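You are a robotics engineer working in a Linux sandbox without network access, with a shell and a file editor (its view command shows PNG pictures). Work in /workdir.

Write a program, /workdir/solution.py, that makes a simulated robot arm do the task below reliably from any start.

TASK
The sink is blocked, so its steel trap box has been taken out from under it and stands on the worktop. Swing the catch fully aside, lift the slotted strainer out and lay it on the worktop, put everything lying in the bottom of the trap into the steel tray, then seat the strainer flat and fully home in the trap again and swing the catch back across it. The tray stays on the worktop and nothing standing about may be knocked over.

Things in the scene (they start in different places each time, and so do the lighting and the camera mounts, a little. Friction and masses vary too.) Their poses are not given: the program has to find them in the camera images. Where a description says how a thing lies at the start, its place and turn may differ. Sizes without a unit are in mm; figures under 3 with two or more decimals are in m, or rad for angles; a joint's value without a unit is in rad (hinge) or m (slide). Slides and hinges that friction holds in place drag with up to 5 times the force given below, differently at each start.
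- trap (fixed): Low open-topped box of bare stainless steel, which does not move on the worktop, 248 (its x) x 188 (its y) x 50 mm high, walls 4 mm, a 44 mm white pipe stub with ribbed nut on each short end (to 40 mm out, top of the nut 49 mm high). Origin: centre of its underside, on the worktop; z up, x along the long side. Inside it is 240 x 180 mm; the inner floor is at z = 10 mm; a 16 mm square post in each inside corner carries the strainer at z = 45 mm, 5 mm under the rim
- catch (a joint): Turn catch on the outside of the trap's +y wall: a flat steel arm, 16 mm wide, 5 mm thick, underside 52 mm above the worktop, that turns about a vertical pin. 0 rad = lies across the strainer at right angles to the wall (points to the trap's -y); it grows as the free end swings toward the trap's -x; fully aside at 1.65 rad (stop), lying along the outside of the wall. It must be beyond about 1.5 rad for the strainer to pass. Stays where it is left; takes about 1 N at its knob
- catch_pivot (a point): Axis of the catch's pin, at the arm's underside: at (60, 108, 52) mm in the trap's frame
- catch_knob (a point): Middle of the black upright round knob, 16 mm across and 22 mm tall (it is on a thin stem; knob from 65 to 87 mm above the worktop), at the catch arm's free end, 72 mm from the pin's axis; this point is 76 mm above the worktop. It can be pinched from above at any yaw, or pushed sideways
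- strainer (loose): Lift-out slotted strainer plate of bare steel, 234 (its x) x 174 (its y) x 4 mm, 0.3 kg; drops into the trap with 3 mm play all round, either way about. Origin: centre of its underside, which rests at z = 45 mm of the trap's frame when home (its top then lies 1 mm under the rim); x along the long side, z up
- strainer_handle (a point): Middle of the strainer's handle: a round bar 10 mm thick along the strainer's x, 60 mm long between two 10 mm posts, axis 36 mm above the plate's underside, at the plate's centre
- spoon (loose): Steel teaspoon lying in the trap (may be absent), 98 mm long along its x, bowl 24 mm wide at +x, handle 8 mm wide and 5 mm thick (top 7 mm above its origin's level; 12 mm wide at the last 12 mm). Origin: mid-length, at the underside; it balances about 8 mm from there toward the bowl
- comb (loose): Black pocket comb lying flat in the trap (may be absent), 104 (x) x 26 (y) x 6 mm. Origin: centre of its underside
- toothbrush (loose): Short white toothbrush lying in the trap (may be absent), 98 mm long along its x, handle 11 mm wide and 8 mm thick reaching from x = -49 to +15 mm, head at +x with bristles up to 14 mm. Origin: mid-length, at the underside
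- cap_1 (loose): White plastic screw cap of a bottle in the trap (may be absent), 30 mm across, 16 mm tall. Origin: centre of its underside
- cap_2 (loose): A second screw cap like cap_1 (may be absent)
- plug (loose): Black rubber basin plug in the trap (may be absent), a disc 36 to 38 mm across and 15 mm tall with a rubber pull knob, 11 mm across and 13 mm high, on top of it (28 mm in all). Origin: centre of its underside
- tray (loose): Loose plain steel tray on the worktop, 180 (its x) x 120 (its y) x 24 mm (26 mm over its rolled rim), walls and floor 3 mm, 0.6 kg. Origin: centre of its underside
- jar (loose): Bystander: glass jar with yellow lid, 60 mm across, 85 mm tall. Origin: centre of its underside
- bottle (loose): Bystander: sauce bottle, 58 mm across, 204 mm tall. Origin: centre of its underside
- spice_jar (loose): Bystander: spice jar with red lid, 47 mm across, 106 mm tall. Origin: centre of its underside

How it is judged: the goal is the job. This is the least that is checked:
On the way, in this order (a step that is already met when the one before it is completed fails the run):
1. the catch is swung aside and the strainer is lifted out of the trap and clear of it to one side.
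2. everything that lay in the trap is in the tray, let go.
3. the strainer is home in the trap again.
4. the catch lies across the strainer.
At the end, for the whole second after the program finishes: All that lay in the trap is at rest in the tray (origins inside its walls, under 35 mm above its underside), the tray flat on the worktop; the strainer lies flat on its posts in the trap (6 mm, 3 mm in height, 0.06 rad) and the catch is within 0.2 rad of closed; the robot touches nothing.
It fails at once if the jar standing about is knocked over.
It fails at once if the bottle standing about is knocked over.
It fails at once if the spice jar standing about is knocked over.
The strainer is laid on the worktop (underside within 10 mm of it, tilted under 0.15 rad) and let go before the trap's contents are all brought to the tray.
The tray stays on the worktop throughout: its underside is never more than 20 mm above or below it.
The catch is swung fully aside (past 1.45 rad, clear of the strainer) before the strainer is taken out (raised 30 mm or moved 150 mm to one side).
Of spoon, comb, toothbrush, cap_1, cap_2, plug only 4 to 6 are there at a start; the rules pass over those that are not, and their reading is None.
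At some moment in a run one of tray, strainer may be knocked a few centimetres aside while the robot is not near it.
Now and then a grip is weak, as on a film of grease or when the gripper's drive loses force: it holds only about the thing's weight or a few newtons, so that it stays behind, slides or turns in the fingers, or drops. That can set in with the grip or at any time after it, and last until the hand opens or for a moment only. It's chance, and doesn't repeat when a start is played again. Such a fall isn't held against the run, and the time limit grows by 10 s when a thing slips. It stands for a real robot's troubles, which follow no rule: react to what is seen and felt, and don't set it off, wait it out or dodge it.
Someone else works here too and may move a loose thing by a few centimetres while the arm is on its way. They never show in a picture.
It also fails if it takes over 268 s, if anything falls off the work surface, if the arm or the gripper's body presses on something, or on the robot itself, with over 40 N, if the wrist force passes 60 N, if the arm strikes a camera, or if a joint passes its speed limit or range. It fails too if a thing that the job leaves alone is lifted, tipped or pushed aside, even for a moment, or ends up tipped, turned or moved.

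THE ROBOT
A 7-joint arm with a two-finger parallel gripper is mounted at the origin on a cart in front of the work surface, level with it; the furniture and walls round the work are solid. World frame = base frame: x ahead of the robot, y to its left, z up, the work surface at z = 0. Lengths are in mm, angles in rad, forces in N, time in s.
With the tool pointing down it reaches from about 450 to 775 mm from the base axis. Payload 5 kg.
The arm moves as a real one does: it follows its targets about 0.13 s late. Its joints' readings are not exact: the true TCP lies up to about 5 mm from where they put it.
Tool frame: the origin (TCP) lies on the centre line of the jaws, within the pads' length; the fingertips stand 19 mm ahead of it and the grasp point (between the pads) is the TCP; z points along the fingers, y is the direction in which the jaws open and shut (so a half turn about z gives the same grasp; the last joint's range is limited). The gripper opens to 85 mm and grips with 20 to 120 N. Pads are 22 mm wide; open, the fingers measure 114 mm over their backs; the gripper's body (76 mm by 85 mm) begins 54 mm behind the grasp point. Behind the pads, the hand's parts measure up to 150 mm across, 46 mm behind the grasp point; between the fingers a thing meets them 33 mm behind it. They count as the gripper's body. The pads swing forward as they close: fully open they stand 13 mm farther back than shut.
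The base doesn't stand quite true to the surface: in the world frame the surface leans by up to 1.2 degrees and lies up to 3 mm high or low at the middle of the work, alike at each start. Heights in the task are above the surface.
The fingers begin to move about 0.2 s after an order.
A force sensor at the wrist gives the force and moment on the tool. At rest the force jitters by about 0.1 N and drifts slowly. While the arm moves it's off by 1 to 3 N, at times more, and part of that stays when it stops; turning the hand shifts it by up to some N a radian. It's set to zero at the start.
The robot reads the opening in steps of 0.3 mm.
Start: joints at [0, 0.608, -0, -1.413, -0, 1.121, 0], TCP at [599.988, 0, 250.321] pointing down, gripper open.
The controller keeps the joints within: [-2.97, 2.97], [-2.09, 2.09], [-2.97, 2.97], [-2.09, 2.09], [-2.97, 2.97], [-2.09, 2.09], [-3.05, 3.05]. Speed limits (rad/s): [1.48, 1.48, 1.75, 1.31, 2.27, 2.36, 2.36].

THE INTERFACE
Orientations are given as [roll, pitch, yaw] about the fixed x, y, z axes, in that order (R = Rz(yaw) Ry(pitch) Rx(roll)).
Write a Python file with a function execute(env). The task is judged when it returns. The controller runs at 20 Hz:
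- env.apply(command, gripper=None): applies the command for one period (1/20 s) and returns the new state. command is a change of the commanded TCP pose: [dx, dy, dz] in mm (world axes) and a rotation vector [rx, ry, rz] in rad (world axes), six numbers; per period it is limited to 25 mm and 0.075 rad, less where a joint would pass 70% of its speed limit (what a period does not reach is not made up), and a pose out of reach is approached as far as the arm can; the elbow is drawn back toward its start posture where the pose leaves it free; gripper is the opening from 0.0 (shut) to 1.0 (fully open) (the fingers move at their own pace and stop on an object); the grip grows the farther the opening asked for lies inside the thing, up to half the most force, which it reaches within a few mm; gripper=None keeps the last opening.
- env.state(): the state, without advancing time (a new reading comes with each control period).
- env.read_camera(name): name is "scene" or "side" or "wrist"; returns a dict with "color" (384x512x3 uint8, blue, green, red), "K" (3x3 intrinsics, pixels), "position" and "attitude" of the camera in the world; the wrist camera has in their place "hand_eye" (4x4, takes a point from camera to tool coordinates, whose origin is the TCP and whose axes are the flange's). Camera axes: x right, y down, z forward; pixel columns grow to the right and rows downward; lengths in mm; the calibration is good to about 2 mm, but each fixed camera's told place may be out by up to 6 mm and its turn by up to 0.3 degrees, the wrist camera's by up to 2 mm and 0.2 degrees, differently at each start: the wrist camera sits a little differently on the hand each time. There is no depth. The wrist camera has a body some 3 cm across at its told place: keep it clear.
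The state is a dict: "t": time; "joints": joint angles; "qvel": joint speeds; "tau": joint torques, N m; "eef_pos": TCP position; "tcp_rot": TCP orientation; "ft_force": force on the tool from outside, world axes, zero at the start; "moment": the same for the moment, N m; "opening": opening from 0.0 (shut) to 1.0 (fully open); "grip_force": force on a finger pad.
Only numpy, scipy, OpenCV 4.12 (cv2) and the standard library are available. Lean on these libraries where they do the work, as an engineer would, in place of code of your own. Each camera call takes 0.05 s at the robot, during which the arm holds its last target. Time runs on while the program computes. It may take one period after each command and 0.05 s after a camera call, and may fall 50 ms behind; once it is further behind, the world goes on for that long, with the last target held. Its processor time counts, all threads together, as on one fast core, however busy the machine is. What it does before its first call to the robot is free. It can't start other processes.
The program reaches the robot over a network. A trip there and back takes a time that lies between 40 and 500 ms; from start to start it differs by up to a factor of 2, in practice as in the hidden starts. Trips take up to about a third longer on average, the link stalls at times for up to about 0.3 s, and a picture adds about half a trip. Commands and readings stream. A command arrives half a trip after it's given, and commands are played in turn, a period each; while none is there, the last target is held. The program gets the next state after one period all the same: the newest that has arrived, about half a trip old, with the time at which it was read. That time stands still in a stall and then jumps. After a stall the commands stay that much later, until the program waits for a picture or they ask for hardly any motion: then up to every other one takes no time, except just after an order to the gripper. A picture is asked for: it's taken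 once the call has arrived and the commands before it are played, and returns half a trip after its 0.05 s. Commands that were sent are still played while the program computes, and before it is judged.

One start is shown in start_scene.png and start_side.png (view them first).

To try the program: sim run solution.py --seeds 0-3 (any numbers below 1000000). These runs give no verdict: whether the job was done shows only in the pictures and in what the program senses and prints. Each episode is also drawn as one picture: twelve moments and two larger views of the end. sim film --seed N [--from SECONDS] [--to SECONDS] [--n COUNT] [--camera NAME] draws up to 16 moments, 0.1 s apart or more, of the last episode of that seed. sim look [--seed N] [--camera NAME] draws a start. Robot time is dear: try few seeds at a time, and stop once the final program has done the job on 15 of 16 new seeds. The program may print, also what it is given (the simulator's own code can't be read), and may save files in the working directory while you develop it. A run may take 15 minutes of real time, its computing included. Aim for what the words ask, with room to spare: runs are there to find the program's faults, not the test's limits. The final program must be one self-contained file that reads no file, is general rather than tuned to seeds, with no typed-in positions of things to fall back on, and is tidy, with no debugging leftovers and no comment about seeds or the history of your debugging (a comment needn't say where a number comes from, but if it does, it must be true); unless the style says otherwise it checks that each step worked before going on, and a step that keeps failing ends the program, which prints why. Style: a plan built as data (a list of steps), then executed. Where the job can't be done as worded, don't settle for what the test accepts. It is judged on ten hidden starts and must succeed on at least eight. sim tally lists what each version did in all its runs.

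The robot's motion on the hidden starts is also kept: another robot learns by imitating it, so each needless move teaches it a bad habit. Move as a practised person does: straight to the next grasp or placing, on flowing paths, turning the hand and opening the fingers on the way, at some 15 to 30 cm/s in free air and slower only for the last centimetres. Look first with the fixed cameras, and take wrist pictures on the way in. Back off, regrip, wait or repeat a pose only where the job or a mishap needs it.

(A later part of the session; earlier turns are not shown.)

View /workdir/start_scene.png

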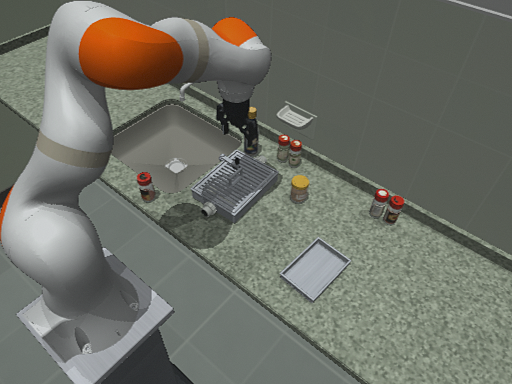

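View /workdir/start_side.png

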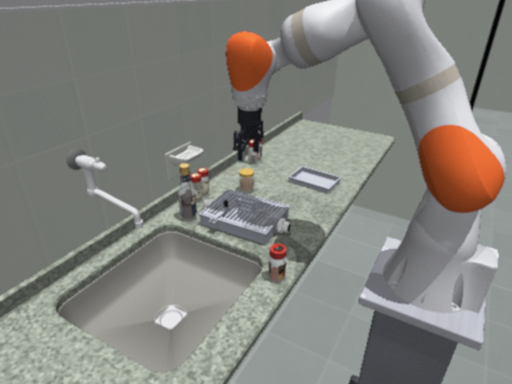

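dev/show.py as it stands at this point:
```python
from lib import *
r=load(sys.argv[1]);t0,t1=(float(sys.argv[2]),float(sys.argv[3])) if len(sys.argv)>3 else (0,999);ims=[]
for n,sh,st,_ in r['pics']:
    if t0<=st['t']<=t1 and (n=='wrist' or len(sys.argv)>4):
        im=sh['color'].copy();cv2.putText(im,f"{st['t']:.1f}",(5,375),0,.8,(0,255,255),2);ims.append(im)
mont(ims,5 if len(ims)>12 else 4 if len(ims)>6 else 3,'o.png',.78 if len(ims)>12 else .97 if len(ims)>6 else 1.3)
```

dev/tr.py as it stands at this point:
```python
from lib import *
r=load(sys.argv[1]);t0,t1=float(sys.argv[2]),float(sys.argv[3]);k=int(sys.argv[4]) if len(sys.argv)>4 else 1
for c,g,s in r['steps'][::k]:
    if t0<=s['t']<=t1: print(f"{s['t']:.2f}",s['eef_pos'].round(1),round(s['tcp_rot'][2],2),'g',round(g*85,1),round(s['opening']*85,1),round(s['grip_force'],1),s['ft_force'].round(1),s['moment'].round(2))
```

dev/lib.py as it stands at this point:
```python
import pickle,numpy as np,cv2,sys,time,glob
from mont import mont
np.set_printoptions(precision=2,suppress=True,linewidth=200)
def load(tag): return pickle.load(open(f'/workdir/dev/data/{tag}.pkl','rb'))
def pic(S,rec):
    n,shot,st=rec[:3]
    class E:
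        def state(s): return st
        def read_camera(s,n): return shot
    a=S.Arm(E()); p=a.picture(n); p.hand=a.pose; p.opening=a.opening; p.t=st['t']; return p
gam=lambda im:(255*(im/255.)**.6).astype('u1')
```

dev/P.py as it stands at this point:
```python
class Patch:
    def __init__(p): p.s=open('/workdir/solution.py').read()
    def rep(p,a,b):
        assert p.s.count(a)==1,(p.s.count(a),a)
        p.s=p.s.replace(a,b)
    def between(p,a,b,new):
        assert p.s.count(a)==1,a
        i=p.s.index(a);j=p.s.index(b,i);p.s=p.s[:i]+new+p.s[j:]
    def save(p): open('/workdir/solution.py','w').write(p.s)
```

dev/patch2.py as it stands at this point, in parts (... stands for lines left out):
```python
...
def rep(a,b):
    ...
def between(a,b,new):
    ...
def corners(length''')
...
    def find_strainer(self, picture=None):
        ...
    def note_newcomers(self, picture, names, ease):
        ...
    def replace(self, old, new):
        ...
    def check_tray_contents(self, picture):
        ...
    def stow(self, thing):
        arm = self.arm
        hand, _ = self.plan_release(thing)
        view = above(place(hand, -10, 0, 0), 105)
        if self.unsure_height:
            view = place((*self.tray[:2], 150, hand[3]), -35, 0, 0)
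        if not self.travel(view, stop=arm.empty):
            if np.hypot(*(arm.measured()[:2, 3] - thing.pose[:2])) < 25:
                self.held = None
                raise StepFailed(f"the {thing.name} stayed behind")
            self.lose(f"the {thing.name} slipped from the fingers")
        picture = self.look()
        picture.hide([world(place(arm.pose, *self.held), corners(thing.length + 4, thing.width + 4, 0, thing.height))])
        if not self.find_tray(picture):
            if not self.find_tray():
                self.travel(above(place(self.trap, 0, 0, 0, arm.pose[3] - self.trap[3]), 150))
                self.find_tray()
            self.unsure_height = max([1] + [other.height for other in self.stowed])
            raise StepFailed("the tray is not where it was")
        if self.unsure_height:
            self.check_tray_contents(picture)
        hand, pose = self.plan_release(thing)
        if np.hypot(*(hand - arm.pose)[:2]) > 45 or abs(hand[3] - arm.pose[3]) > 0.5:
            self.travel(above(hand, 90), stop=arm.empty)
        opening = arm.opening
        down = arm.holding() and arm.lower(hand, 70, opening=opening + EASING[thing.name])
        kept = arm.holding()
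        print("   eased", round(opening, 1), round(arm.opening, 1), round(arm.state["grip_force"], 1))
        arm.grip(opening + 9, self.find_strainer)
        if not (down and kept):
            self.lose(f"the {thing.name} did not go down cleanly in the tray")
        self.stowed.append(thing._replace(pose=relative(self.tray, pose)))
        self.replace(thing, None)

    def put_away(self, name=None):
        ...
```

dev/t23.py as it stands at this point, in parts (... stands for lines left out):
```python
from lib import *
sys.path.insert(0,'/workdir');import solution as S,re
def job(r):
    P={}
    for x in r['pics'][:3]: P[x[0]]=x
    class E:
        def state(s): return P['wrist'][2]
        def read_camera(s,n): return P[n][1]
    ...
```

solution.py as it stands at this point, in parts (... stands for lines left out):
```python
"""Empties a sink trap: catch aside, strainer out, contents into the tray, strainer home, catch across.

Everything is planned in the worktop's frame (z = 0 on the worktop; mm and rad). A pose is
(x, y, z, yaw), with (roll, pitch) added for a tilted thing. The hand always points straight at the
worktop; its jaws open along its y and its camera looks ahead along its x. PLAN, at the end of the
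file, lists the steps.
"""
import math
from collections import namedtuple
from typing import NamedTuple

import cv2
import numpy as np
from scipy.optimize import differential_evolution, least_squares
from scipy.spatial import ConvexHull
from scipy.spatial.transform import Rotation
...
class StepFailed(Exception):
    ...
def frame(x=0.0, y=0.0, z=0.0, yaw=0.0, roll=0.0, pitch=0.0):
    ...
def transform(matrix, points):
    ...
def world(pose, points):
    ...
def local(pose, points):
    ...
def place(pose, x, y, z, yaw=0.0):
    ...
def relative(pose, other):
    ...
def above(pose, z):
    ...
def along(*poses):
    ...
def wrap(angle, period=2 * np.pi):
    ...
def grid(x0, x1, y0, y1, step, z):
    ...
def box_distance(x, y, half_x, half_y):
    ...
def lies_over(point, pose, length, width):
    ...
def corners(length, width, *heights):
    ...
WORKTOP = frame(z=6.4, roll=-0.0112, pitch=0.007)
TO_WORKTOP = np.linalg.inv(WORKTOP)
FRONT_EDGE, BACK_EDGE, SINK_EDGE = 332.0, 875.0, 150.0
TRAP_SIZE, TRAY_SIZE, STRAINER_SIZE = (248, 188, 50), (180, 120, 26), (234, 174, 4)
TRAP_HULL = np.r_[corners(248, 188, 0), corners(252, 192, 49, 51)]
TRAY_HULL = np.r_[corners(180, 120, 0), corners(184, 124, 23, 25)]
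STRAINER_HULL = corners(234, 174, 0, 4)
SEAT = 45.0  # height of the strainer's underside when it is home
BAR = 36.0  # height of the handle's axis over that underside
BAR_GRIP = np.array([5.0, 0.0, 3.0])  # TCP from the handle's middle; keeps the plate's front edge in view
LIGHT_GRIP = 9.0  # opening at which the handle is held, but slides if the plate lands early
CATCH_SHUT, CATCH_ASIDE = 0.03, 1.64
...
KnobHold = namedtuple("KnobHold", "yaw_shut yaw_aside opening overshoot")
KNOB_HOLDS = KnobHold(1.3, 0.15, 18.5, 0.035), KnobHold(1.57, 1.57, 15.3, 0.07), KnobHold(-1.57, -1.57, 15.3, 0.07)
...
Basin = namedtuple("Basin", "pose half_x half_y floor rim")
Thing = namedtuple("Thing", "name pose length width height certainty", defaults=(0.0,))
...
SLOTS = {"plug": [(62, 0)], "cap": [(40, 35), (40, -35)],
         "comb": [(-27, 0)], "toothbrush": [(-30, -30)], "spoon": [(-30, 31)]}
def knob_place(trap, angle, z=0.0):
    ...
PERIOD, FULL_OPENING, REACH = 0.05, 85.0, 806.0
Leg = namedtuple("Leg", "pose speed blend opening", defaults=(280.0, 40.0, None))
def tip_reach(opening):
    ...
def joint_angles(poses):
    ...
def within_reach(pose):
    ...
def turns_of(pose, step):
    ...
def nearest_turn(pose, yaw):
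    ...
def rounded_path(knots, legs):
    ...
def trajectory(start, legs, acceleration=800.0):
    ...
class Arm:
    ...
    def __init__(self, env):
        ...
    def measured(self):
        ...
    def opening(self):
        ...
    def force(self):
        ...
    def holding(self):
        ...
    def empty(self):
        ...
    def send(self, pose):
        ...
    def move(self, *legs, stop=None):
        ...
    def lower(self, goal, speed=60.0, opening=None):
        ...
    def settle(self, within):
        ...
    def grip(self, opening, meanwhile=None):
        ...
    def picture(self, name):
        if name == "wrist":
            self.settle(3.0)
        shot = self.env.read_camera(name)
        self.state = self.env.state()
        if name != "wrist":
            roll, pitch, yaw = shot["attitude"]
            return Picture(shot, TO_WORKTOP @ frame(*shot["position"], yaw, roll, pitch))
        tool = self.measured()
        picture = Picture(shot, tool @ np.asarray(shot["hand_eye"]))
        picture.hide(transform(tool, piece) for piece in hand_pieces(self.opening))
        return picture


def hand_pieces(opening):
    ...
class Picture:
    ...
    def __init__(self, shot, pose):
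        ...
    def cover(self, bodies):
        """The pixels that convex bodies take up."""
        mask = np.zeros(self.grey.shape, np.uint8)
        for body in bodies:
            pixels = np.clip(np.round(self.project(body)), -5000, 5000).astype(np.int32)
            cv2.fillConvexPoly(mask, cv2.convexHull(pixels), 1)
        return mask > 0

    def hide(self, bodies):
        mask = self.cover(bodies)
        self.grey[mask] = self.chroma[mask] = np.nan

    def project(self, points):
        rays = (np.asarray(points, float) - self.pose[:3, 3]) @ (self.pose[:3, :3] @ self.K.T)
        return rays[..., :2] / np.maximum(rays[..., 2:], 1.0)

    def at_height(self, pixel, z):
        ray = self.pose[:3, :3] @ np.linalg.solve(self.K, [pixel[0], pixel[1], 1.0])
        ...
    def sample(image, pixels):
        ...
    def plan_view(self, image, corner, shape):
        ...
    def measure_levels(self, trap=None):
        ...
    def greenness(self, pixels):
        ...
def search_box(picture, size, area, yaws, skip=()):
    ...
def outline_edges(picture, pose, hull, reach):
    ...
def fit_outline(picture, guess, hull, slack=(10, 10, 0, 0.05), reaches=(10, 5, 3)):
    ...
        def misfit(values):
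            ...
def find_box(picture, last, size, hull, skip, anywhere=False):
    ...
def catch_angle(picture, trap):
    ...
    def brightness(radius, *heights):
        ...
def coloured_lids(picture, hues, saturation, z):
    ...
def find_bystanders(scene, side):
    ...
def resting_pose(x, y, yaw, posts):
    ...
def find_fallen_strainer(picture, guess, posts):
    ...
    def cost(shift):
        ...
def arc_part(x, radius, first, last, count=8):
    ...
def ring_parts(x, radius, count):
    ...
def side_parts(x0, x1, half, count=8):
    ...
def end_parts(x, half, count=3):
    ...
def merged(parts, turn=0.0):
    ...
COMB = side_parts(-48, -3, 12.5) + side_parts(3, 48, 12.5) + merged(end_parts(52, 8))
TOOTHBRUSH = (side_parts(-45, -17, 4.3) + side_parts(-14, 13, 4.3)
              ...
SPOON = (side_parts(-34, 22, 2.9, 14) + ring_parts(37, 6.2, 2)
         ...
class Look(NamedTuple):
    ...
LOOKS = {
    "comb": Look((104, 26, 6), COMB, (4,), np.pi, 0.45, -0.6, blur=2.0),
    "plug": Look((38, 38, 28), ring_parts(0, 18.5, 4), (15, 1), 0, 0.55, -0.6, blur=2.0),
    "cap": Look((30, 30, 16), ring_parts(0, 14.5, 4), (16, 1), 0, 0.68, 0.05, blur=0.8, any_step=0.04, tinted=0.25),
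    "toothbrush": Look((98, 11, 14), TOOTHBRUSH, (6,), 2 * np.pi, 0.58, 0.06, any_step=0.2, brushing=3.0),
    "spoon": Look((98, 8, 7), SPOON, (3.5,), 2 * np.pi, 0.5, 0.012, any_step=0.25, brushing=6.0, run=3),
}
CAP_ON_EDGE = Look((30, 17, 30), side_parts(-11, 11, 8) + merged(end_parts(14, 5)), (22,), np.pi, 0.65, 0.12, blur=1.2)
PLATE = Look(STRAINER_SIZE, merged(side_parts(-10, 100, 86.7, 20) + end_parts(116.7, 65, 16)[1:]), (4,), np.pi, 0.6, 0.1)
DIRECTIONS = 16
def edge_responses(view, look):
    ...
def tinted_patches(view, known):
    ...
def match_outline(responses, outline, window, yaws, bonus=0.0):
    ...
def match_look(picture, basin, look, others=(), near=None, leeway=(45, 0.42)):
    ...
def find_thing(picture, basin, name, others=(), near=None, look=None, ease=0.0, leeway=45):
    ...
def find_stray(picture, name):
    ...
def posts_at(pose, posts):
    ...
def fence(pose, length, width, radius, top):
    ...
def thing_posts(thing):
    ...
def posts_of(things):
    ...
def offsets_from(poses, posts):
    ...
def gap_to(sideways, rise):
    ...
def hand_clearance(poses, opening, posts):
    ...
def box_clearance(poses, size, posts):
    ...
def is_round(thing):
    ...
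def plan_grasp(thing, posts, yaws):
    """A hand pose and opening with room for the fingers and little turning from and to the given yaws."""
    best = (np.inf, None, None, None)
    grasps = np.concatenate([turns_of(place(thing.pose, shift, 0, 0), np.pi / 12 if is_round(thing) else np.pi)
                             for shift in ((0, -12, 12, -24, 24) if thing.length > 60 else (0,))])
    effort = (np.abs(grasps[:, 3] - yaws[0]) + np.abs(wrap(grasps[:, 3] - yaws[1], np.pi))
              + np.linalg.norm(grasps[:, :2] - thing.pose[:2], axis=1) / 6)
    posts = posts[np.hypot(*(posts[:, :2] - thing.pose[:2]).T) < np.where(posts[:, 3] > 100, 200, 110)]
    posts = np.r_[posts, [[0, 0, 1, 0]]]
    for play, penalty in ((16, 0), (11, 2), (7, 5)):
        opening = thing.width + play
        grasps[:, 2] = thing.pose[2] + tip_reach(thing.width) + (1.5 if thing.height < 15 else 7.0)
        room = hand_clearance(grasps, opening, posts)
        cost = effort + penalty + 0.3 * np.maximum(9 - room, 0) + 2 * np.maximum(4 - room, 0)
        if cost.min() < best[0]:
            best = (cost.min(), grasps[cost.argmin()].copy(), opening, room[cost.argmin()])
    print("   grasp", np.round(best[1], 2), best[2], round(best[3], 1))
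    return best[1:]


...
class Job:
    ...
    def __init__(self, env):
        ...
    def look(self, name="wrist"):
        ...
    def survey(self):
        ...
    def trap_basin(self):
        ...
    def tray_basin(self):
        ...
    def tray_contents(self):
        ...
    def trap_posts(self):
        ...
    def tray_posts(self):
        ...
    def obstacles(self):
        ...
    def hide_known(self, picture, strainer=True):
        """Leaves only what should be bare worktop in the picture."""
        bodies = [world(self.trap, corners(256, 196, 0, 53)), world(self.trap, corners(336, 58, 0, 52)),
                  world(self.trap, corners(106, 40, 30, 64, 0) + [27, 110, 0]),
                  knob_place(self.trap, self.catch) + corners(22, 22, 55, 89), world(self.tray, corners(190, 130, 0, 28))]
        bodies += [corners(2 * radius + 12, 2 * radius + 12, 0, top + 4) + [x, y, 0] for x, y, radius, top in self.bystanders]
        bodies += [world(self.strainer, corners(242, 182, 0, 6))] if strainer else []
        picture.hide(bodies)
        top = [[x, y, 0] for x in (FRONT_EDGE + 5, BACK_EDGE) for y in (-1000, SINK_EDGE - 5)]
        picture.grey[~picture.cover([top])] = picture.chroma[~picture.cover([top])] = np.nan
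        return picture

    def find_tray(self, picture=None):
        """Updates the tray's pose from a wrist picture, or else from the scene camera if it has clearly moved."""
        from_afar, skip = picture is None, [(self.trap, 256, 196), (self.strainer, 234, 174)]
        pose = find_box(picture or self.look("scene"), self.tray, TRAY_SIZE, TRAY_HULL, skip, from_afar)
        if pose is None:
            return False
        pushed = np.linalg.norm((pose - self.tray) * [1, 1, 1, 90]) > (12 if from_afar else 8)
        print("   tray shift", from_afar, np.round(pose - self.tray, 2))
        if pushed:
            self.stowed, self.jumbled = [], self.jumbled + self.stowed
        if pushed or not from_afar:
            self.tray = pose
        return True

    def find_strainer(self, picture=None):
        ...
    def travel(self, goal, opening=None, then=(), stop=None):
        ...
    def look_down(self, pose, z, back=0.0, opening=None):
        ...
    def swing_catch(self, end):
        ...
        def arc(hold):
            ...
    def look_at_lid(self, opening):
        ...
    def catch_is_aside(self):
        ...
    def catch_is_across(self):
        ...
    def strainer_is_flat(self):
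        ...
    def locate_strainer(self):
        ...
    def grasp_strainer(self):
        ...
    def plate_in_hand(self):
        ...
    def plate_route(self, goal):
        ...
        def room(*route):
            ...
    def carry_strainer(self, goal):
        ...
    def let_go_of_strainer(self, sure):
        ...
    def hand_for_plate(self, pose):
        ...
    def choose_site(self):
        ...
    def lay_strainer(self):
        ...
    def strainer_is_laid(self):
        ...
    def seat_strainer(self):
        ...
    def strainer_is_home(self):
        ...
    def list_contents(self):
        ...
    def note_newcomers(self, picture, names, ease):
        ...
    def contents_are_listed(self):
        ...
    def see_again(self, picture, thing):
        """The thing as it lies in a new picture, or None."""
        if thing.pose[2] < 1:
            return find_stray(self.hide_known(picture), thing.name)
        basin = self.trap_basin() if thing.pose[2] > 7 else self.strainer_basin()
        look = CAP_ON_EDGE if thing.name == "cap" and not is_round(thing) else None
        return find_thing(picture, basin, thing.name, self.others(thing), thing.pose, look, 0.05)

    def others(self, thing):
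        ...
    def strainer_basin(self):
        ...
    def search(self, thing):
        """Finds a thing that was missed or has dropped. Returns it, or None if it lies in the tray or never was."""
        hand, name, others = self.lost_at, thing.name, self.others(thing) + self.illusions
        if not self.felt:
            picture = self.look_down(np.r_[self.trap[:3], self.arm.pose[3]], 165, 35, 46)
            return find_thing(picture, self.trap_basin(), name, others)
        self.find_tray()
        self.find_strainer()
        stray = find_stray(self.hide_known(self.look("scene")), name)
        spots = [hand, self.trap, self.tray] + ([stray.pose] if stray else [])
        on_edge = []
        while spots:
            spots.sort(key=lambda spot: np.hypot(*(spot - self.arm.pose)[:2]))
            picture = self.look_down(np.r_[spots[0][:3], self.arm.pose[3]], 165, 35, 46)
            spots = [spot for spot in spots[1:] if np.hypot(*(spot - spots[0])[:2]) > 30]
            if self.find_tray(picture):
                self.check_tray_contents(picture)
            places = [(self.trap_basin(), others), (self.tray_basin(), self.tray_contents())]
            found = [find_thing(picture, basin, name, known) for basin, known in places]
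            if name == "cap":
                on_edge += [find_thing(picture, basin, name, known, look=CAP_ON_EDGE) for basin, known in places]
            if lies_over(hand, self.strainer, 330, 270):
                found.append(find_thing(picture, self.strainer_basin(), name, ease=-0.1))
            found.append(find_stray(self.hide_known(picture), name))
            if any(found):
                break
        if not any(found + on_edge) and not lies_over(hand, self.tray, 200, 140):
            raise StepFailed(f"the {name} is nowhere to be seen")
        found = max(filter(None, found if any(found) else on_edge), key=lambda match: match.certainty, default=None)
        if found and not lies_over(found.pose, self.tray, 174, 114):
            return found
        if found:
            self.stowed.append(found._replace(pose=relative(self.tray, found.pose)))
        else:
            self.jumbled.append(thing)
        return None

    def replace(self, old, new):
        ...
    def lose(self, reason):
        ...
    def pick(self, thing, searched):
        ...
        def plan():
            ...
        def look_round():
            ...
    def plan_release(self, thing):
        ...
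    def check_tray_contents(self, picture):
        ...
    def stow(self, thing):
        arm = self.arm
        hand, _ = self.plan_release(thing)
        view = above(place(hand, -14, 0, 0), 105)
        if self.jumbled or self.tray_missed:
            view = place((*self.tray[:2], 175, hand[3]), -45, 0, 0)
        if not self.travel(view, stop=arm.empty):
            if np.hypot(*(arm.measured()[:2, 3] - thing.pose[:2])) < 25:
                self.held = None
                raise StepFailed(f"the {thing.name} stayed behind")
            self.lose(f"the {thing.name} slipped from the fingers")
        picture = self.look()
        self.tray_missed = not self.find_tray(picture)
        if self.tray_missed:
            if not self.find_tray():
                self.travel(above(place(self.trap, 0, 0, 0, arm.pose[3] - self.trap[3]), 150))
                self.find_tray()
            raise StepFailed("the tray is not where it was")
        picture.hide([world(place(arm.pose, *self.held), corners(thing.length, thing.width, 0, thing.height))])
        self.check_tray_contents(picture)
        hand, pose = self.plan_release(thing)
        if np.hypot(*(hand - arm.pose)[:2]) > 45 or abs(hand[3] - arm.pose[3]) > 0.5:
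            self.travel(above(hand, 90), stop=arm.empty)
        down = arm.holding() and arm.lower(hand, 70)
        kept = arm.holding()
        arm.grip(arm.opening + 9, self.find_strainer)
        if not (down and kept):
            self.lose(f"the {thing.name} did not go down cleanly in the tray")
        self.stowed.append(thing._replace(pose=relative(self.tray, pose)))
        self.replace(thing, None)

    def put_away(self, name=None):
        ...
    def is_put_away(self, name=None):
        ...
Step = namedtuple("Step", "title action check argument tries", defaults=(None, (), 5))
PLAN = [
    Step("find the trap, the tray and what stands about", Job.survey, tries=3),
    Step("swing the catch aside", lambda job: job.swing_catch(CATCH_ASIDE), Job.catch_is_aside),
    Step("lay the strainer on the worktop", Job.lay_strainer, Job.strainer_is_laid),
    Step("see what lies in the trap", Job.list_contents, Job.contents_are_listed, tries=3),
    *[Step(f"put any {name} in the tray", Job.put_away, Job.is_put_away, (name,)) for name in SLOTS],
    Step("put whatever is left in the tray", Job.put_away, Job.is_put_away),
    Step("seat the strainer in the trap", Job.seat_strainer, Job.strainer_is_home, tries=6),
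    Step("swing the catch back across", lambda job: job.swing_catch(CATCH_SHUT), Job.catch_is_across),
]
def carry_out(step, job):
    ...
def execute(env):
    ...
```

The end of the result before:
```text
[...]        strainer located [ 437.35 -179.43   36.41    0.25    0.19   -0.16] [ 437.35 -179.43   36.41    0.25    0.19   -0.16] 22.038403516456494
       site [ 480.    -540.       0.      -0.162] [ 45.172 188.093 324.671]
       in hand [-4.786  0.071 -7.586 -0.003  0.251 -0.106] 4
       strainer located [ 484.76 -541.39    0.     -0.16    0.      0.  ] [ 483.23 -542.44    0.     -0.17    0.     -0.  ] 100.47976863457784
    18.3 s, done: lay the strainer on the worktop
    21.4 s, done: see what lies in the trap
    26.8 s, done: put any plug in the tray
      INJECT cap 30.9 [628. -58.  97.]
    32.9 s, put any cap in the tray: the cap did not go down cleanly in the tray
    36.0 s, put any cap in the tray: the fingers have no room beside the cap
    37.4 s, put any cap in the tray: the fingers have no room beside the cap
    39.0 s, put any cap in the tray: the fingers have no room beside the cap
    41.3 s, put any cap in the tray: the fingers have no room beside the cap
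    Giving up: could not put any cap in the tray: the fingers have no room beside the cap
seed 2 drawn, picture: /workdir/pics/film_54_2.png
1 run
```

```bash
cd /workdir/dev && sed -n '20,90p' out_f.txt; python3 show.py f_1 8 90; cp o.png o2.png; sed -n '25,90p' out_g.txt; python3 show.py g_2 8 45; python3 tr.py g_2 30.7 33 2;  python3 - <<'E'
from lib import *
r=load('g_2');F=np.array([np.linalg.norm(s[2]['ft_force']) for s in r['steps']]);i=F.argmax();t=r['steps'][i][2]['t'];print(t,F.max())
E
```

View /workdir/dev/o2.png

View /workdir/dev/o.png

```text
       match cap 1.17 [68. 48. 10.  0.]
       match cap 0.5 [61. 50. 10.  0.]
       match toothbrush 0.75 [  2.   -33.    10.     1.68]
       match spoon 0.78 [-78.  -36.   10.    1.5]
    20.8 s, done: see what lies in the trap
       grasp [473.47 -27.62  34.54   1.75] 54 6.0
       match plug 0.85 [-70.  49.  10.   0.]
       grasp [473.29 -26.64  34.54   1.75] 54 6.0
       tray shift True [-0.12 -0.08  0.   -0.  ]
       match cap 0.56 [53. 55. 10.  0.]
       gripped 32.5 [-4.2  2.2 21.1]
       release [62.   0.  11.5  0. ] 5.9
      INJECT plug 24.3 [ 496. -122.  100.]
    25.1 s, put any plug in the tray: the plug slipped from the fingers
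       tray shift True [-0.06 -0.09  0.   -0.  ]
       strainer shift True [-4.09  3.12  0.    0.  ]
       tray shift False [ 1.52 -3.71  0.    0.01]
       match plug 0.1 [-115.  -85.   10.    0.]
       match plug 0.1 [-82. -52.   3.   0.]
       grasp [ 521.52 -235.88   25.83    0.19] 39.24867820739746 17.3
       grasp [ 520.34 -229.53   25.43    0.95] 45.0986213684082 10.4
       tray shift True [-1.51  3.7   0.   -0.01]
       gripped 31.9 [-4.2  3.2 18.3]
       release [62.   0.  11.5  0. ] 5.9
       tray shift False [1.44 0.26 0.   0.  ]
       release [62.   0.  11.5  0. ] 5.9
       strainer shift True [ 0.09 -0.01  0.   -0.  ]
    32.9 s, done: put any plug in the tray
       grasp [609.17  -2.53  35.36   1.23] 46 9.6
       match cap 1.06 [67. 50. 10.  0.]
       grasp [607.83  -0.75  35.36   1.23] 46 8.7
       tray shift True [-2.97  3.41  0.   -0.01]
       match cap 0.48 [92. 70. 10.  0.]
       gripped 26.6 [-1.7  1.3 11. ]
       release [40.  35.  11.5  0. ] 8.7
      INJECT cap 37.6 [ 569. -170.  102.]
    38.3 s, put any cap in the tray: the cap slipped from the fingers
       tray shift True [-3.02  3.56  0.   -0.01]
       strainer shift True [-36.82  52.09   0.    -0.07]
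       tray shift False [ 0.71  3.5   0.   -0.  ]
       match plug 0.82 [62.  4.  3.  0.]
       match cap 0.25 [-100.  -51.   10.    0.]
       match cap 0.32 [68. 10.  3.  0.]
       match cap 0.23 [-61.   -49.    10.     1.47]
       match cap 0.46 [-52. -42.   3.   0.]
       grasp [ 542.15 -258.99   25.95    0.03] 36.70185089111328 36.6
       grasp [ 540.5  -261.     25.74    0.  ] 40.74873733520508 37.4
       tray shift True [-3.82  0.2   0.   -0.01]
       gripped 26.3 [-2.5  1.7 13.1]
       release [40.  35.  11.5  0. ] 3.5
    42.8 s, put any cap in the tray: the cap stayed behind
       grasp [ 540.5  -261.     25.74    0.  ] 40.74873733520508 37.4
       grasp [ 538.   -259.     25.78    0.  ] 40.0 36.0
       tray shift True [-3.77  0.17  0.   -0.01]
       gripped 26.3 [-2.2  1.8 12.5]
       release [40.  35.  11.5  0. ] 3.5
       tray shift False [-0.01 -0.61  0.    0.  ]
       match plug 0.85 [62.  3.  3.  0.]
       release [40.  35.  11.5  0. ] 3.5
       strainer shift True [-0.03 -0.06  0.    0.  ]
    47.3 s, done: put any cap in the tray
       grasp [623.28 -84.33  30.16   1.6 ] 42 5.1
       match comb 0.66 [ 68.   -34.    10.     1.43]
       grasp [624.08 -83.17  30.16   1.61] 42 5.1
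       tray shift True [-3.71  0.83  0.   -0.01]
       match cap 0.48 [ 97. -34.  10.   0.]
       gripped 23.6 [-1.   1.5  9.5]
       release [-27.   0.   9.   0.] 25.2
       tray shift True [-3.49  0.8   0.   -0.01]
    53.3 s, put any comb in the tray: the tray is not where it was
       release [-27.   0.   9.   0.] 25.3
       match spoon 0.73 [ 75.   -37.    10.     1.58]
    21.4 s, done: see what lies in the trap
       grasp [517.63  20.42  34.54   1.41] 54 8.3
       match plug 0.91 [-66.  53.  10.   0.]
       grasp [516.81  21.57  34.54   1.41] 54 7.1
       tray shift True [-0.16  0.53  0.   -0.  ]
       match cap 0.54 [54. 54. 10.  0.]
       gripped 32.5 [-4.7  0.  18.5]
       release [62.   0.  11.5  0. ] 5.9
       tray shift False [5.12 0.12 0.   0.  ]
       release [62.   0.  11.5  0. ] 5.8
       strainer shift True [-2.94  0.9   0.   -0.  ]
    26.8 s, done: put any plug in the tray
       grasp [645.29  -4.45  35.36   1.41] 46 10.9
       match cap 1.19 [65. 49. 10.  0.]
       grasp [645.45  -3.47  35.36   1.41] 46 10.9
       tray shift True [-5.33  0.25  0.   -0.01]
       match cap 0.51 [-92. -47.  10.   0.]
       gripped 26.6 [-2.2  0.   9.8]
       release [40.  35.  11.5  0. ] 5.0
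      INJECT cap 30.9 [628. -58.  97.]
       tray shift False [-1.72  1.65  0.   -0.  ]
       match plug 0.9 [63.  1.  3.  0.]
       release [40.  35.  11.5  0. ] 6.5
       strainer shift True [-0.04  0.01  0.   -0.  ]
    32.9 s, put any cap in the tray: the cap did not go down cleanly in the tray
       tray shift True [-3.47 -1.42  0.   -0.  ]
       strainer shift True [-0.    0.06  0.    0.  ]
       tray shift False [-1.24 -1.24  0.    0.  ]
       match plug 0.89 [63.  1.  3.  0.]
       match cap 0.28 [-93. -56.  10.   0.]
       match cap 0.4 [ 65. -35.   3.   0.]
       match cap 0.27 [-35.   -63.    10.     1.65]
       match cap 0.43 [ 67.   -33.     3.     1.54]
       grasp [ 609.83 -196.07   25.8    -0.67] 39.76900291442871 -5.2
       grasp [ 604.5  -196.5    26.02   -1.57] 35.0 -27.5
    36.0 s, put any cap in the tray: the fingers have no room beside the cap
       grasp [ 604.5  -196.5    26.02   -1.57] 35.0 -27.5
       grasp [ 610.62 -192.2    25.8    -2.75] 39.76923370361328 -19.4
    37.4 s, put any cap in the tray: the fingers have no room beside the cap
       grasp [ 610.62 -192.2    25.8    -2.75] 39.76923370361328 -19.4
       grasp [ 613.4  -195.24   25.66   -0.67] 41.99734687805176 -7.2
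    39.0 s, put any cap in the tray: the fingers have no room beside the cap
       grasp [ 613.4  -195.24   25.66   -0.67] 41.99734687805176 -7.2
       grasp [ 603.5  -197.     26.09   -1.57] 33.0 -26.5
    41.3 s, put any cap in the tray: the fingers have no room beside the cap
    Giving up: could not put any cap in the tray: the fingers have no room beside the cap
    LOG /workdir/dev/data/r_4278.pkl
seed 2 drawn, picture: /workdir/pics/film_54_2.png
1 run
30.98 [627.3 -58.9  97.1] 1.22 g 31.6 29.0 5.3 [ 0.9  3.2 -0.2] [ 0.22 -0.07  0.  ]
31.08 [622.8 -72.3  97.9] 1.17 g 31.6 29.0 5.3 [ 0.2  1.1 -0.3] [ 0.09 -0.04  0.  ]
31.18 [615.8 -94.   99.1] 1.1 g 31.6 29.0 5.3 [-0.4 -0.3 -0.5] [ 0.02 -0.02 -0.  ]
31.28 [ 608.1 -117.3  100.5] 1.02 g 0.0 29.0 5.3 [ 0.2 -0.5 -0.8] [ 0.02 -0.01 -0.  ]
31.38 [ 600.3 -140.9  101.8] 0.94 g 0.0 29.0 5.3 [ 0.3 -0.1  0.6] [ 0.01 -0.    0.01]
31.48 [ 592.5 -164.6  103.2] 0.87 g 0.0 31.6 0.0 [-0.1  0.3 -0.7] [0.01 0.   0.01]
31.58 [ 584.5 -188.3  104.5] 0.79 g 0.0 31.6 0.0 [ 0.4 -1.  -0.5] [0.01 0.   0.  ]
31.68 [ 576.6 -211.9  105.9] 0.71 g 0.0 30.2 0.0 [ 0.4 -0.7  0.1] [ 0.02 -0.01 -0.01]
31.78 [ 568.7 -235.6  107.2] 0.63 g 0.0 16.0 0.0 [ 0.1 -0.8  0.6] [-0.   -0.01  0.01]
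31.88 [ 561.  -258.7  108.5] 0.55 g 0.0 1.2 0.0 [-0.3 -0.9 -0.5] [-0.03  0.02  0.  ]
31.98 [ 554.5 -278.1  109.7] 0.48 g 0.0 0.0 0.0 [-0.  -0.8 -0.9] [-0.05  0.02  0.01]
32.08 [ 549.9 -291.5  110.4] 0.44 g 0.0 0.0 0.0 [-0.5 -1.8 -0.7] [-0.05  0.02 -0.  ]
32.18 [ 547.6 -298.3  110.8] 0.42 g 0.0 0.0 0.0 [-0.3 -0.5 -0.2] [-0.05  0.02  0.  ]
32.81 [ 546.7 -300.8  111. ] 0.41 g 9.0 0.0 0.0 [-0.1 -0.  -0.2] [ 0.01 -0.01 -0.  ]
32.91 [ 546.8 -300.8  111. ] 0.41 g 9.0 8.3 0.0 [-0.2 -0.1 -0. ] [ 0.01 -0.01 -0.01]
16.55 41.01101417504695
```

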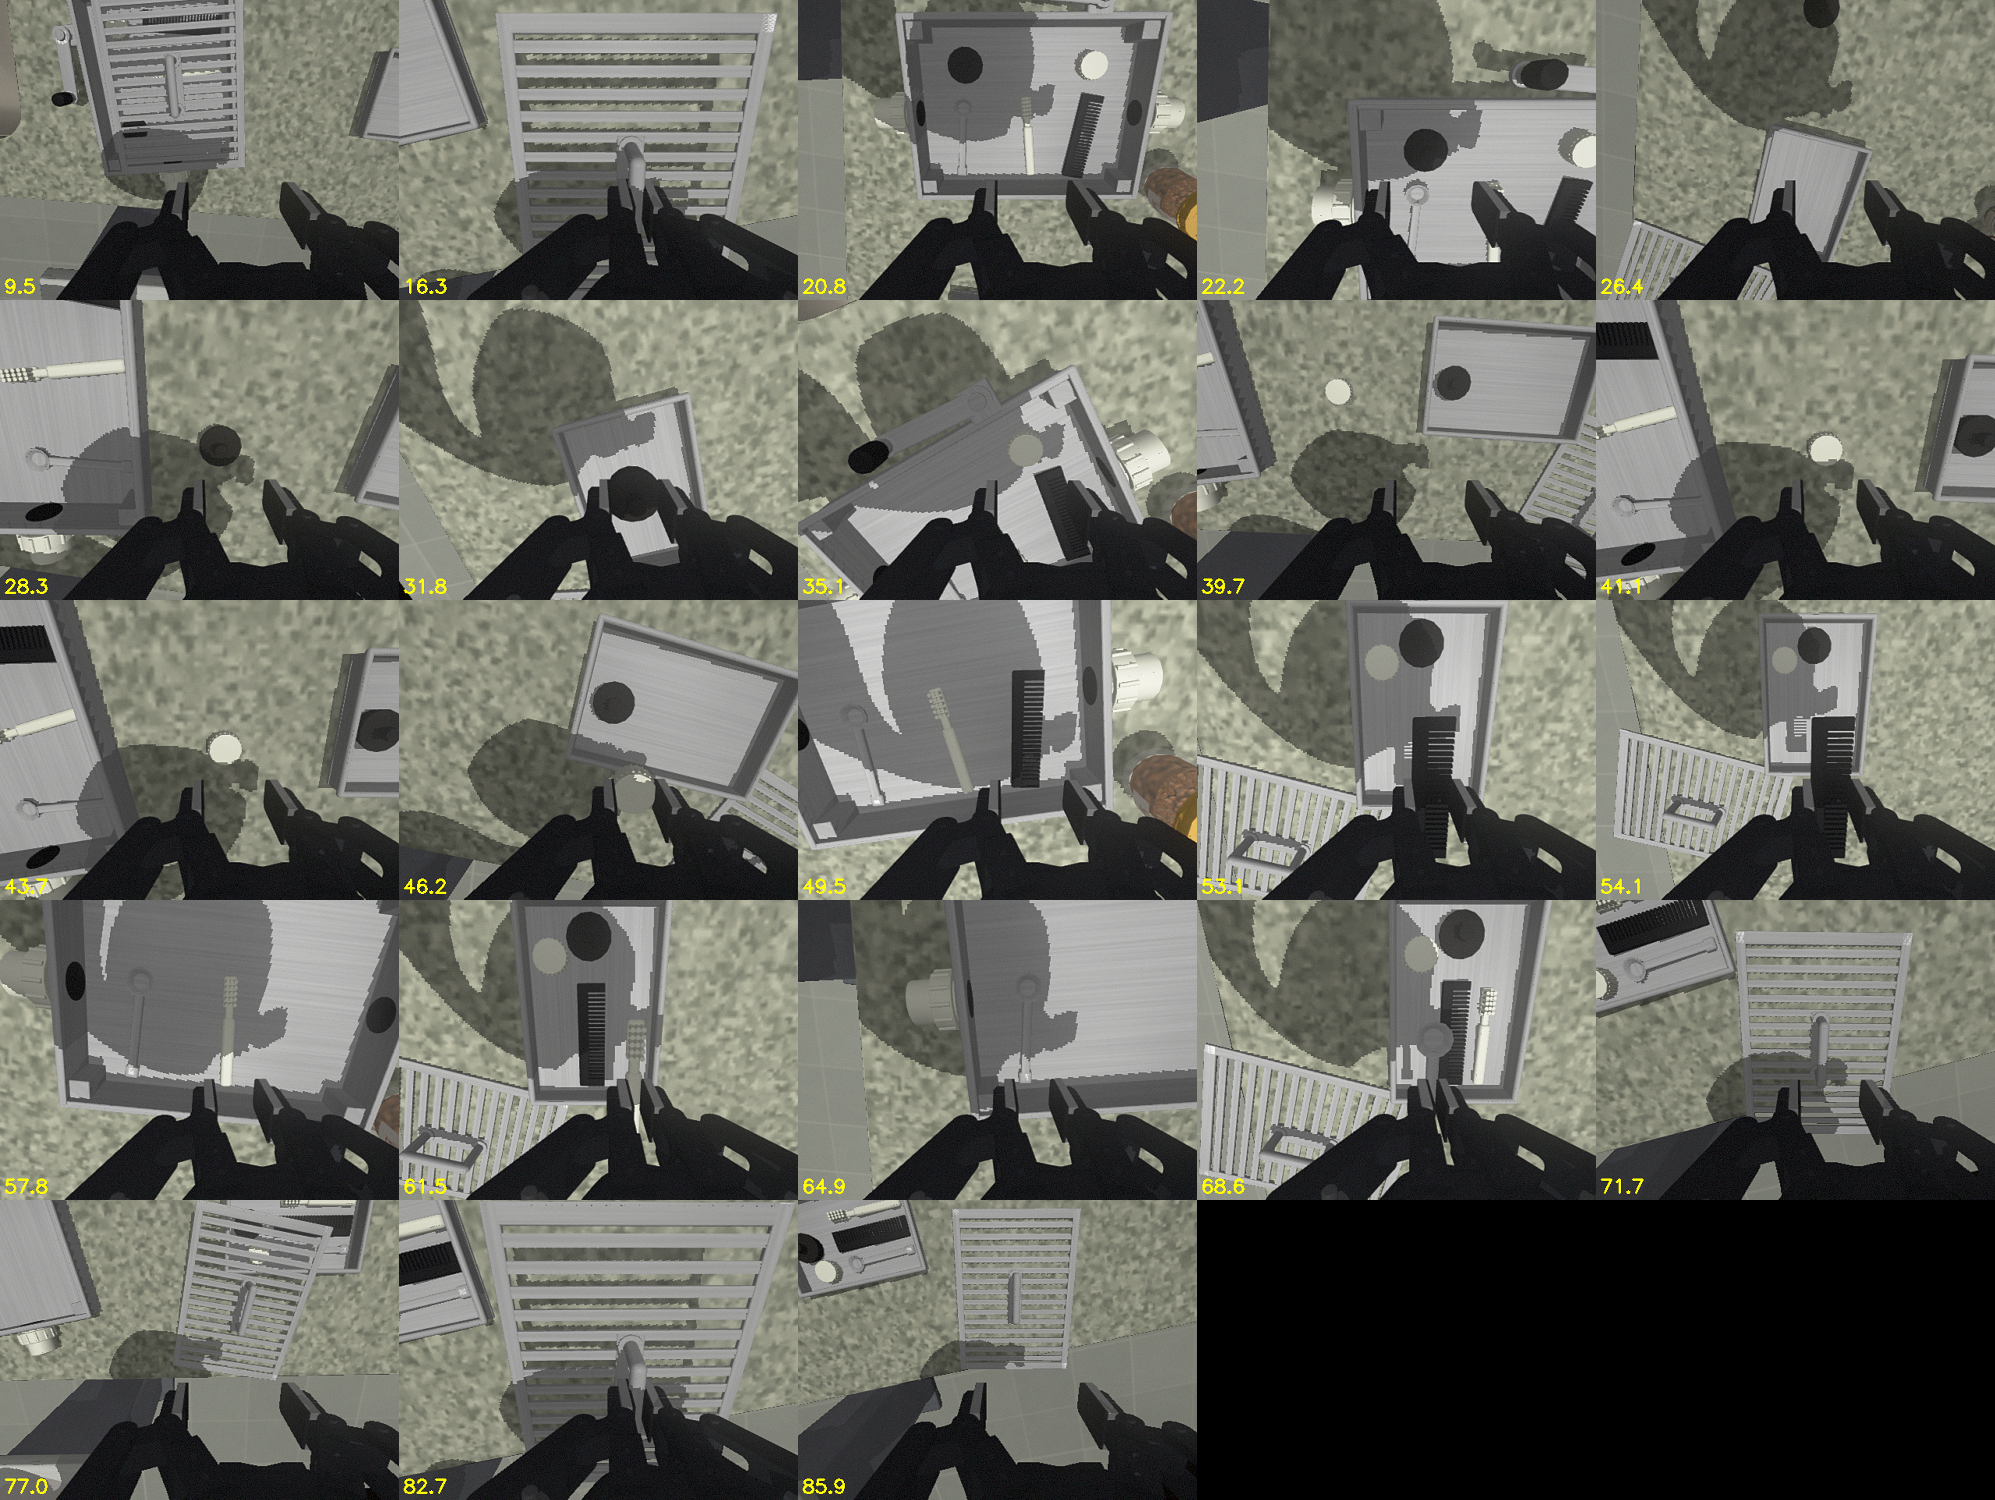

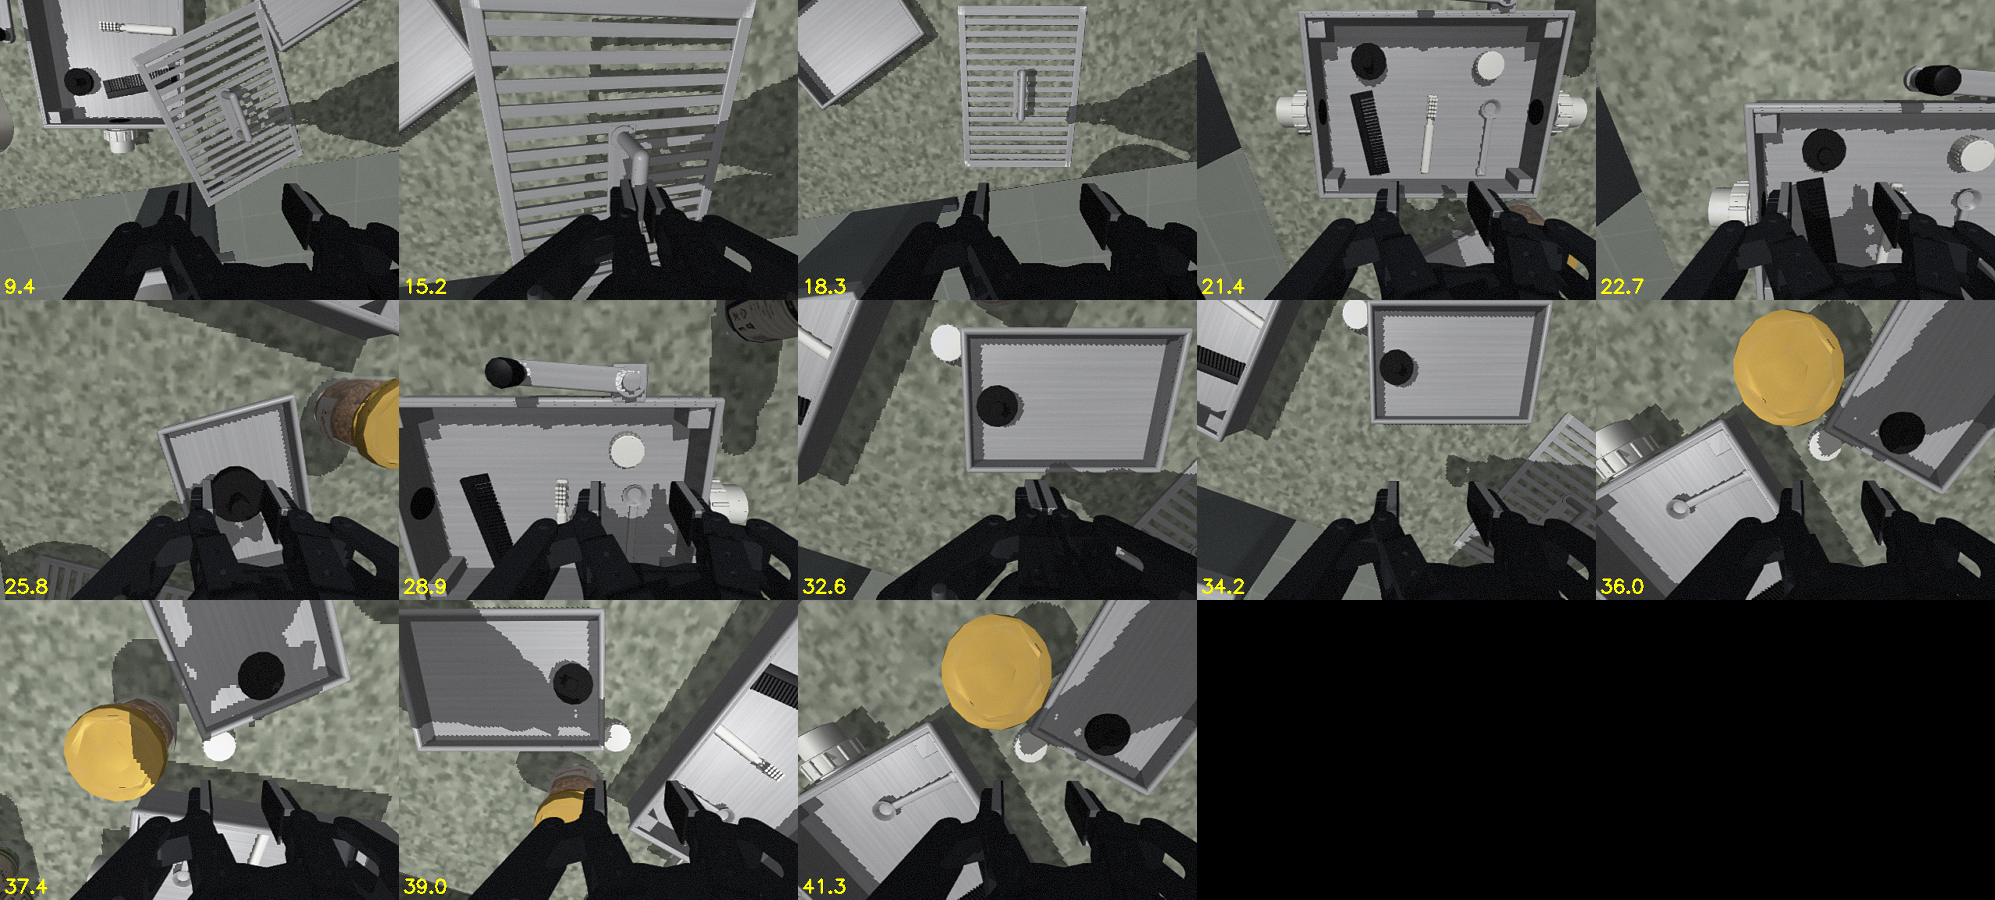

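```bash
cd /workdir/dev && python3 tr.py g_2 15.2 17.4 2; python3 - <<'E'
from P import *
p=Patch();rep=p.rep;between=p.between
rep("import math\n","import copy\nimport math\n")
between("    def hide(self, bodies):","    def project(",'''    def without(self, mask):
        """A copy that says nothing about these pixels."""
        other = copy.copy(self)
        other.grey, other.chroma = np.where(mask, np.nan, self.grey), np.where(mask, np.nan, self.chroma)
        return other

''')
rep('''        picture.hide(transform(tool, piece) for piece in hand_pieces(self.opening))
        return picture
''','''        return picture.without(picture.cover(transform(tool, piece) for piece in hand_pieces(self.opening)))
''')
between("        picture.hide(bodies)\n","    def find_tray(",'''        top = [[x, y, 0] for x in (FRONT_EDGE + 5, BACK_EDGE) for y in (-1000, SINK_EDGE - 5)]
        return picture.without(picture.cover(bodies) | ~picture.cover([top]))

    def find_on_worktop(self, picture, name):
        stray = find_stray(self.hide_known(picture), name)
        if stray and not LOOKS[name].turns:
            return find_thing(picture, Basin(stray.pose, 60, 60, 0, 0), name, near=stray.pose, leeway=16) or stray
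        return stray

''')
rep("return find_stray(self.hide_known(picture), thing.name)","return self.find_on_worktop(picture, thing.name)")
rep("found.append(find_stray(self.hide_known(picture), name))","found.append(self.find_on_worktop(picture, name))")
between("        self.tray_missed = not self.find_tray(picture)","        hand, pose = self.plan_release",'''        if not self.find_tray(picture):
            if not self.find_tray():
                self.travel(np.r_[self.trap[:2], 150, arm.pose[3]])
                self.find_tray()
            if not self.stowed or not lies_over(arm.pose, self.tray, 220, 160):
                self.tray_missed = True
                raise StepFailed("the tray is not where it was")
        self.tray_missed = False
        load = world(place(arm.pose, *self.held), corners(thing.length, thing.width, 0, thing.height))
        self.check_tray_contents(picture.without(picture.cover([load])))
''')
rep("(0, -12, 12, -24, 24) if","(0, -12, 12, -24, 24, -36, 36) if")
p.save()
E
cat > t25.py <<'E'
from lib import *
sys.path.insert(0,'/workdir');import solution as S
exec(open('t23.py').read().split('rng=')[0].split('import solution as S,re')[1])
r=load('g_2');j=job(r);j.strainer=np.array([484.76,-541.39,0,-.16,0,0]);j.catch=1.62;print(j.bystanders[0])
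for rec in r['pics']:
    if rec[0]=='wrist' and rec[2]['t']>32:
        p=pic(S,rec);p.levels=j.levels['wrist'];print(p.grey.dtype);j.find_tray(p);t=j.find_on_worktop(p,'cap');print(t)
        if t: S.plan_grasp(t,j.obstacles(),(0,0))
for tag,t in (('e_7',46.1),('e_7',53.9)):
    r=load(tag);j=job(r);rec=min([p for p in r['pics'] if p[0]=='wrist'],key=lambda p:abs(p[2]['t']-t));p=pic(S,rec);p.levels=j.levels['wrist']
    j.tray[:2]+=(-183,-80);j.find_tray(p);S.find_thing(p,j.tray_basin(),'cap',look=S.CAP_ON_EDGE)
E
python3 t25.py
```

```text
15.25 [ 485.7 -539.3  129.9] -0.16 g 9.0 7.7 58.4 [-0.3 -0.2 -3.4] [-0.    0.01 -0.  ]
15.35 [ 485.8 -539.4  129.5] -0.16 g 9.0 7.7 58.5 [-0.4 -0.  -2.4] [-0.02  0.01  0.  ]
15.45 [ 485.8 -539.5  126.3] -0.16 g 9.0 7.7 58.5 [-0.2 -0.4 -0.9] [-0.02  0.02 -0.  ]
15.55 [ 485.8 -539.7  117.2] -0.16 g 9.0 9.2 17.4 [-0.2 -0.  -1.1] [-0.    0.01 -0.01]
15.65 [ 485.7 -539.9  101.4] -0.16 g 9.0 9.2 17.4 [ 0.5 -0.  -2.6] [-0.03  0.   -0.01]
15.75 [ 485.5 -539.9   83.7] -0.16 g 9.0 9.2 17.4 [-0.4  0.5 -3.5] [-0.02  0.01 -0.01]
15.85 [ 485.3 -539.9   70.1] -0.16 g 9.0 9.2 17.5 [-0.   0.3 -2.1] [-0.02  0.11 -0.02]
15.95 [ 485.2 -540.    62.6] -0.16 g 9.0 9.2 17.4 [ 0.6 -0.3 -2.2] [-0.05  0.15 -0.04]
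16.05 [ 485.2 -540.1   59. ] -0.16 g 9.0 9.2 17.4 [ 0.1  0.1 -2. ] [-0.01  0.11 -0.04]
16.15 [ 485.2 -540.2   56.4] -0.16 g 9.0 9.2 17.3 [ 0.3 -0.  -2.4] [-0.    0.11 -0.02]
16.25 [ 485.2 -540.2   54. ] -0.16 g 9.0 9.2 17.4 [ 0.4 -0.2 -1.9] [-0.01  0.15 -0.02]
16.35 [ 485.2 -540.2   51.6] -0.16 g 26.0 9.2 17.4 [ 0.5  0.3 -1.4] [ 0.03  0.16 -0.02]
16.45 [ 485.4 -540.4   50.8] -0.16 g 26.0 9.2 20.5 [-6.2  8.2 35. ] [ 1.7   1.55 -0.03]
16.55 [ 485.5 -540.6   50.7] -0.16 g 26.0 9.2 20.8 [-6.8  9.  39.4] [ 1.89  1.72 -0.02]
16.65 [ 485.3 -540.4   49.3] -0.16 g 26.0 21.0 0.0 [-0.1 -0.2 -0.5] [0.02 0.01 0.01]
16.75 [ 485.2 -540.3   49.1] -0.16 g 26.0 26.0 0.0 [ 0.1 -0.4 -0.1] [ 0.02 -0.01  0.  ]
16.79 [ 485.3 -540.3   49.1] -0.16 g 26.0 26.0 0.0 [ 0.2 -0.5 -0.3] [ 0.02 -0.01  0.  ]
16.95 [ 485.2 -540.3   51.5] -0.16 g 26.0 26.0 0.0 [ 0.2 -0.6  0.5] [ 0.02 -0.01 -0.  ]
17.05 [ 485.2 -540.3   53.1] -0.16 g 60.0 26.0 0.0 [ 0.1 -0.2 -1.7] [ 0.02 -0.01  0.01]
17.15 [ 485.  -540.    60.3] -0.16 g 60.0 26.0 0.0 [-0.6 -0.2 -2.2] [ 0.02 -0.02  0.  ]
17.25 [ 484.1 -539.5   75.6] -0.16 g 60.0 26.0 0.0 [ 0.6 -0.1 -1.5] [ 0.01 -0.03 -0.  ]
17.35 [ 481.1 -538.3   97.2] -0.16 g 60.0 26.0 0.0 [ 0.4  1.  -1.2] [ 0.01 -0.04 -0.  ]
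[ 675.97 -217.34   31.     85.  ]
float32
   tray shift False [20.08 -7.66  0.    0.  ]
   match cap 1.18 [-2. -5.  0.  0.]
Thing(name='cap', pose=array([ 610.3 , -200.45,    0.  ,    0.4 ]), length=30, width=30, height=16, certainty=np.float32(0.49913102))
   grasp [ 610.3  -200.45   25.36   -0.64] 46 -10.0
float32
   tray shift False [-1.24 -1.24  0.    0.  ]
   match cap 0.92 [-2. -4.  0.  0.]
Thing(name='cap', pose=array([ 609.46, -200.53,    0.  ,    0.38]), length=30, width=30, height=16, certainty=np.float32(0.23796546))
   grasp [ 609.46 -200.53   25.36   -0.67] 46 -9.0
float32
   tray shift False [ 0.39  3.59  0.   -0.  ]
   match cap 1.0 [-3. -6.  0.  0.]
Thing(name='cap', pose=array([ 610.5 , -198.  ,    0.  ,    1.57]), length=30, width=30, height=16, certainty=np.float32(0.3221963))
   grasp [ 610.5  -198.     25.36   -0.79] 46 -10.0
float32
   tray shift False [1.51 0.4  0.   0.  ]
   match cap 1.06 [-2. -7.  0.  0.]
Thing(name='cap', pose=array([ 610.82, -197.83,    0.  ,    0.4 ]), length=30, width=30, height=16, certainty=np.float32(0.38120443))
   grasp [ 610.82 -197.83   25.36   -0.64] 46 -10.1
float32
   tray shift False [-0.44 -0.11  0.   -0.01]
   match cap 1.14 [-2. -3.  0.  0.]
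Thing(name='cap', pose=array([ 612.21, -197.74,    0.  ,    0.4 ]), length=30, width=30, height=16, certainty=np.float32(0.4597612))
   grasp [ 612.21 -197.74   25.36   -0.64] 37 -7.8
float32
   tray shift False [-0.7 -0.9  0.   0. ]
   match cap 1.05 [-4. -8.  0.  0.]
Thing(name='cap', pose=array([ 611.5 , -200.  ,    0.  ,    1.57]), length=30, width=30, height=16, certainty=np.float32(0.36966163))
   grasp [ 611.5  -200.     25.36   -0.26] 46 -11.3
   tray shift False [ 5.94 -1.65  0.    0.05]
   match cap 0.63 [ 60.   -43.     3.     3.12]
   tray shift False [ 5.61 -2.24  0.    0.06]
   match cap 0.62 [ 60.   -43.     3.     3.12]
```

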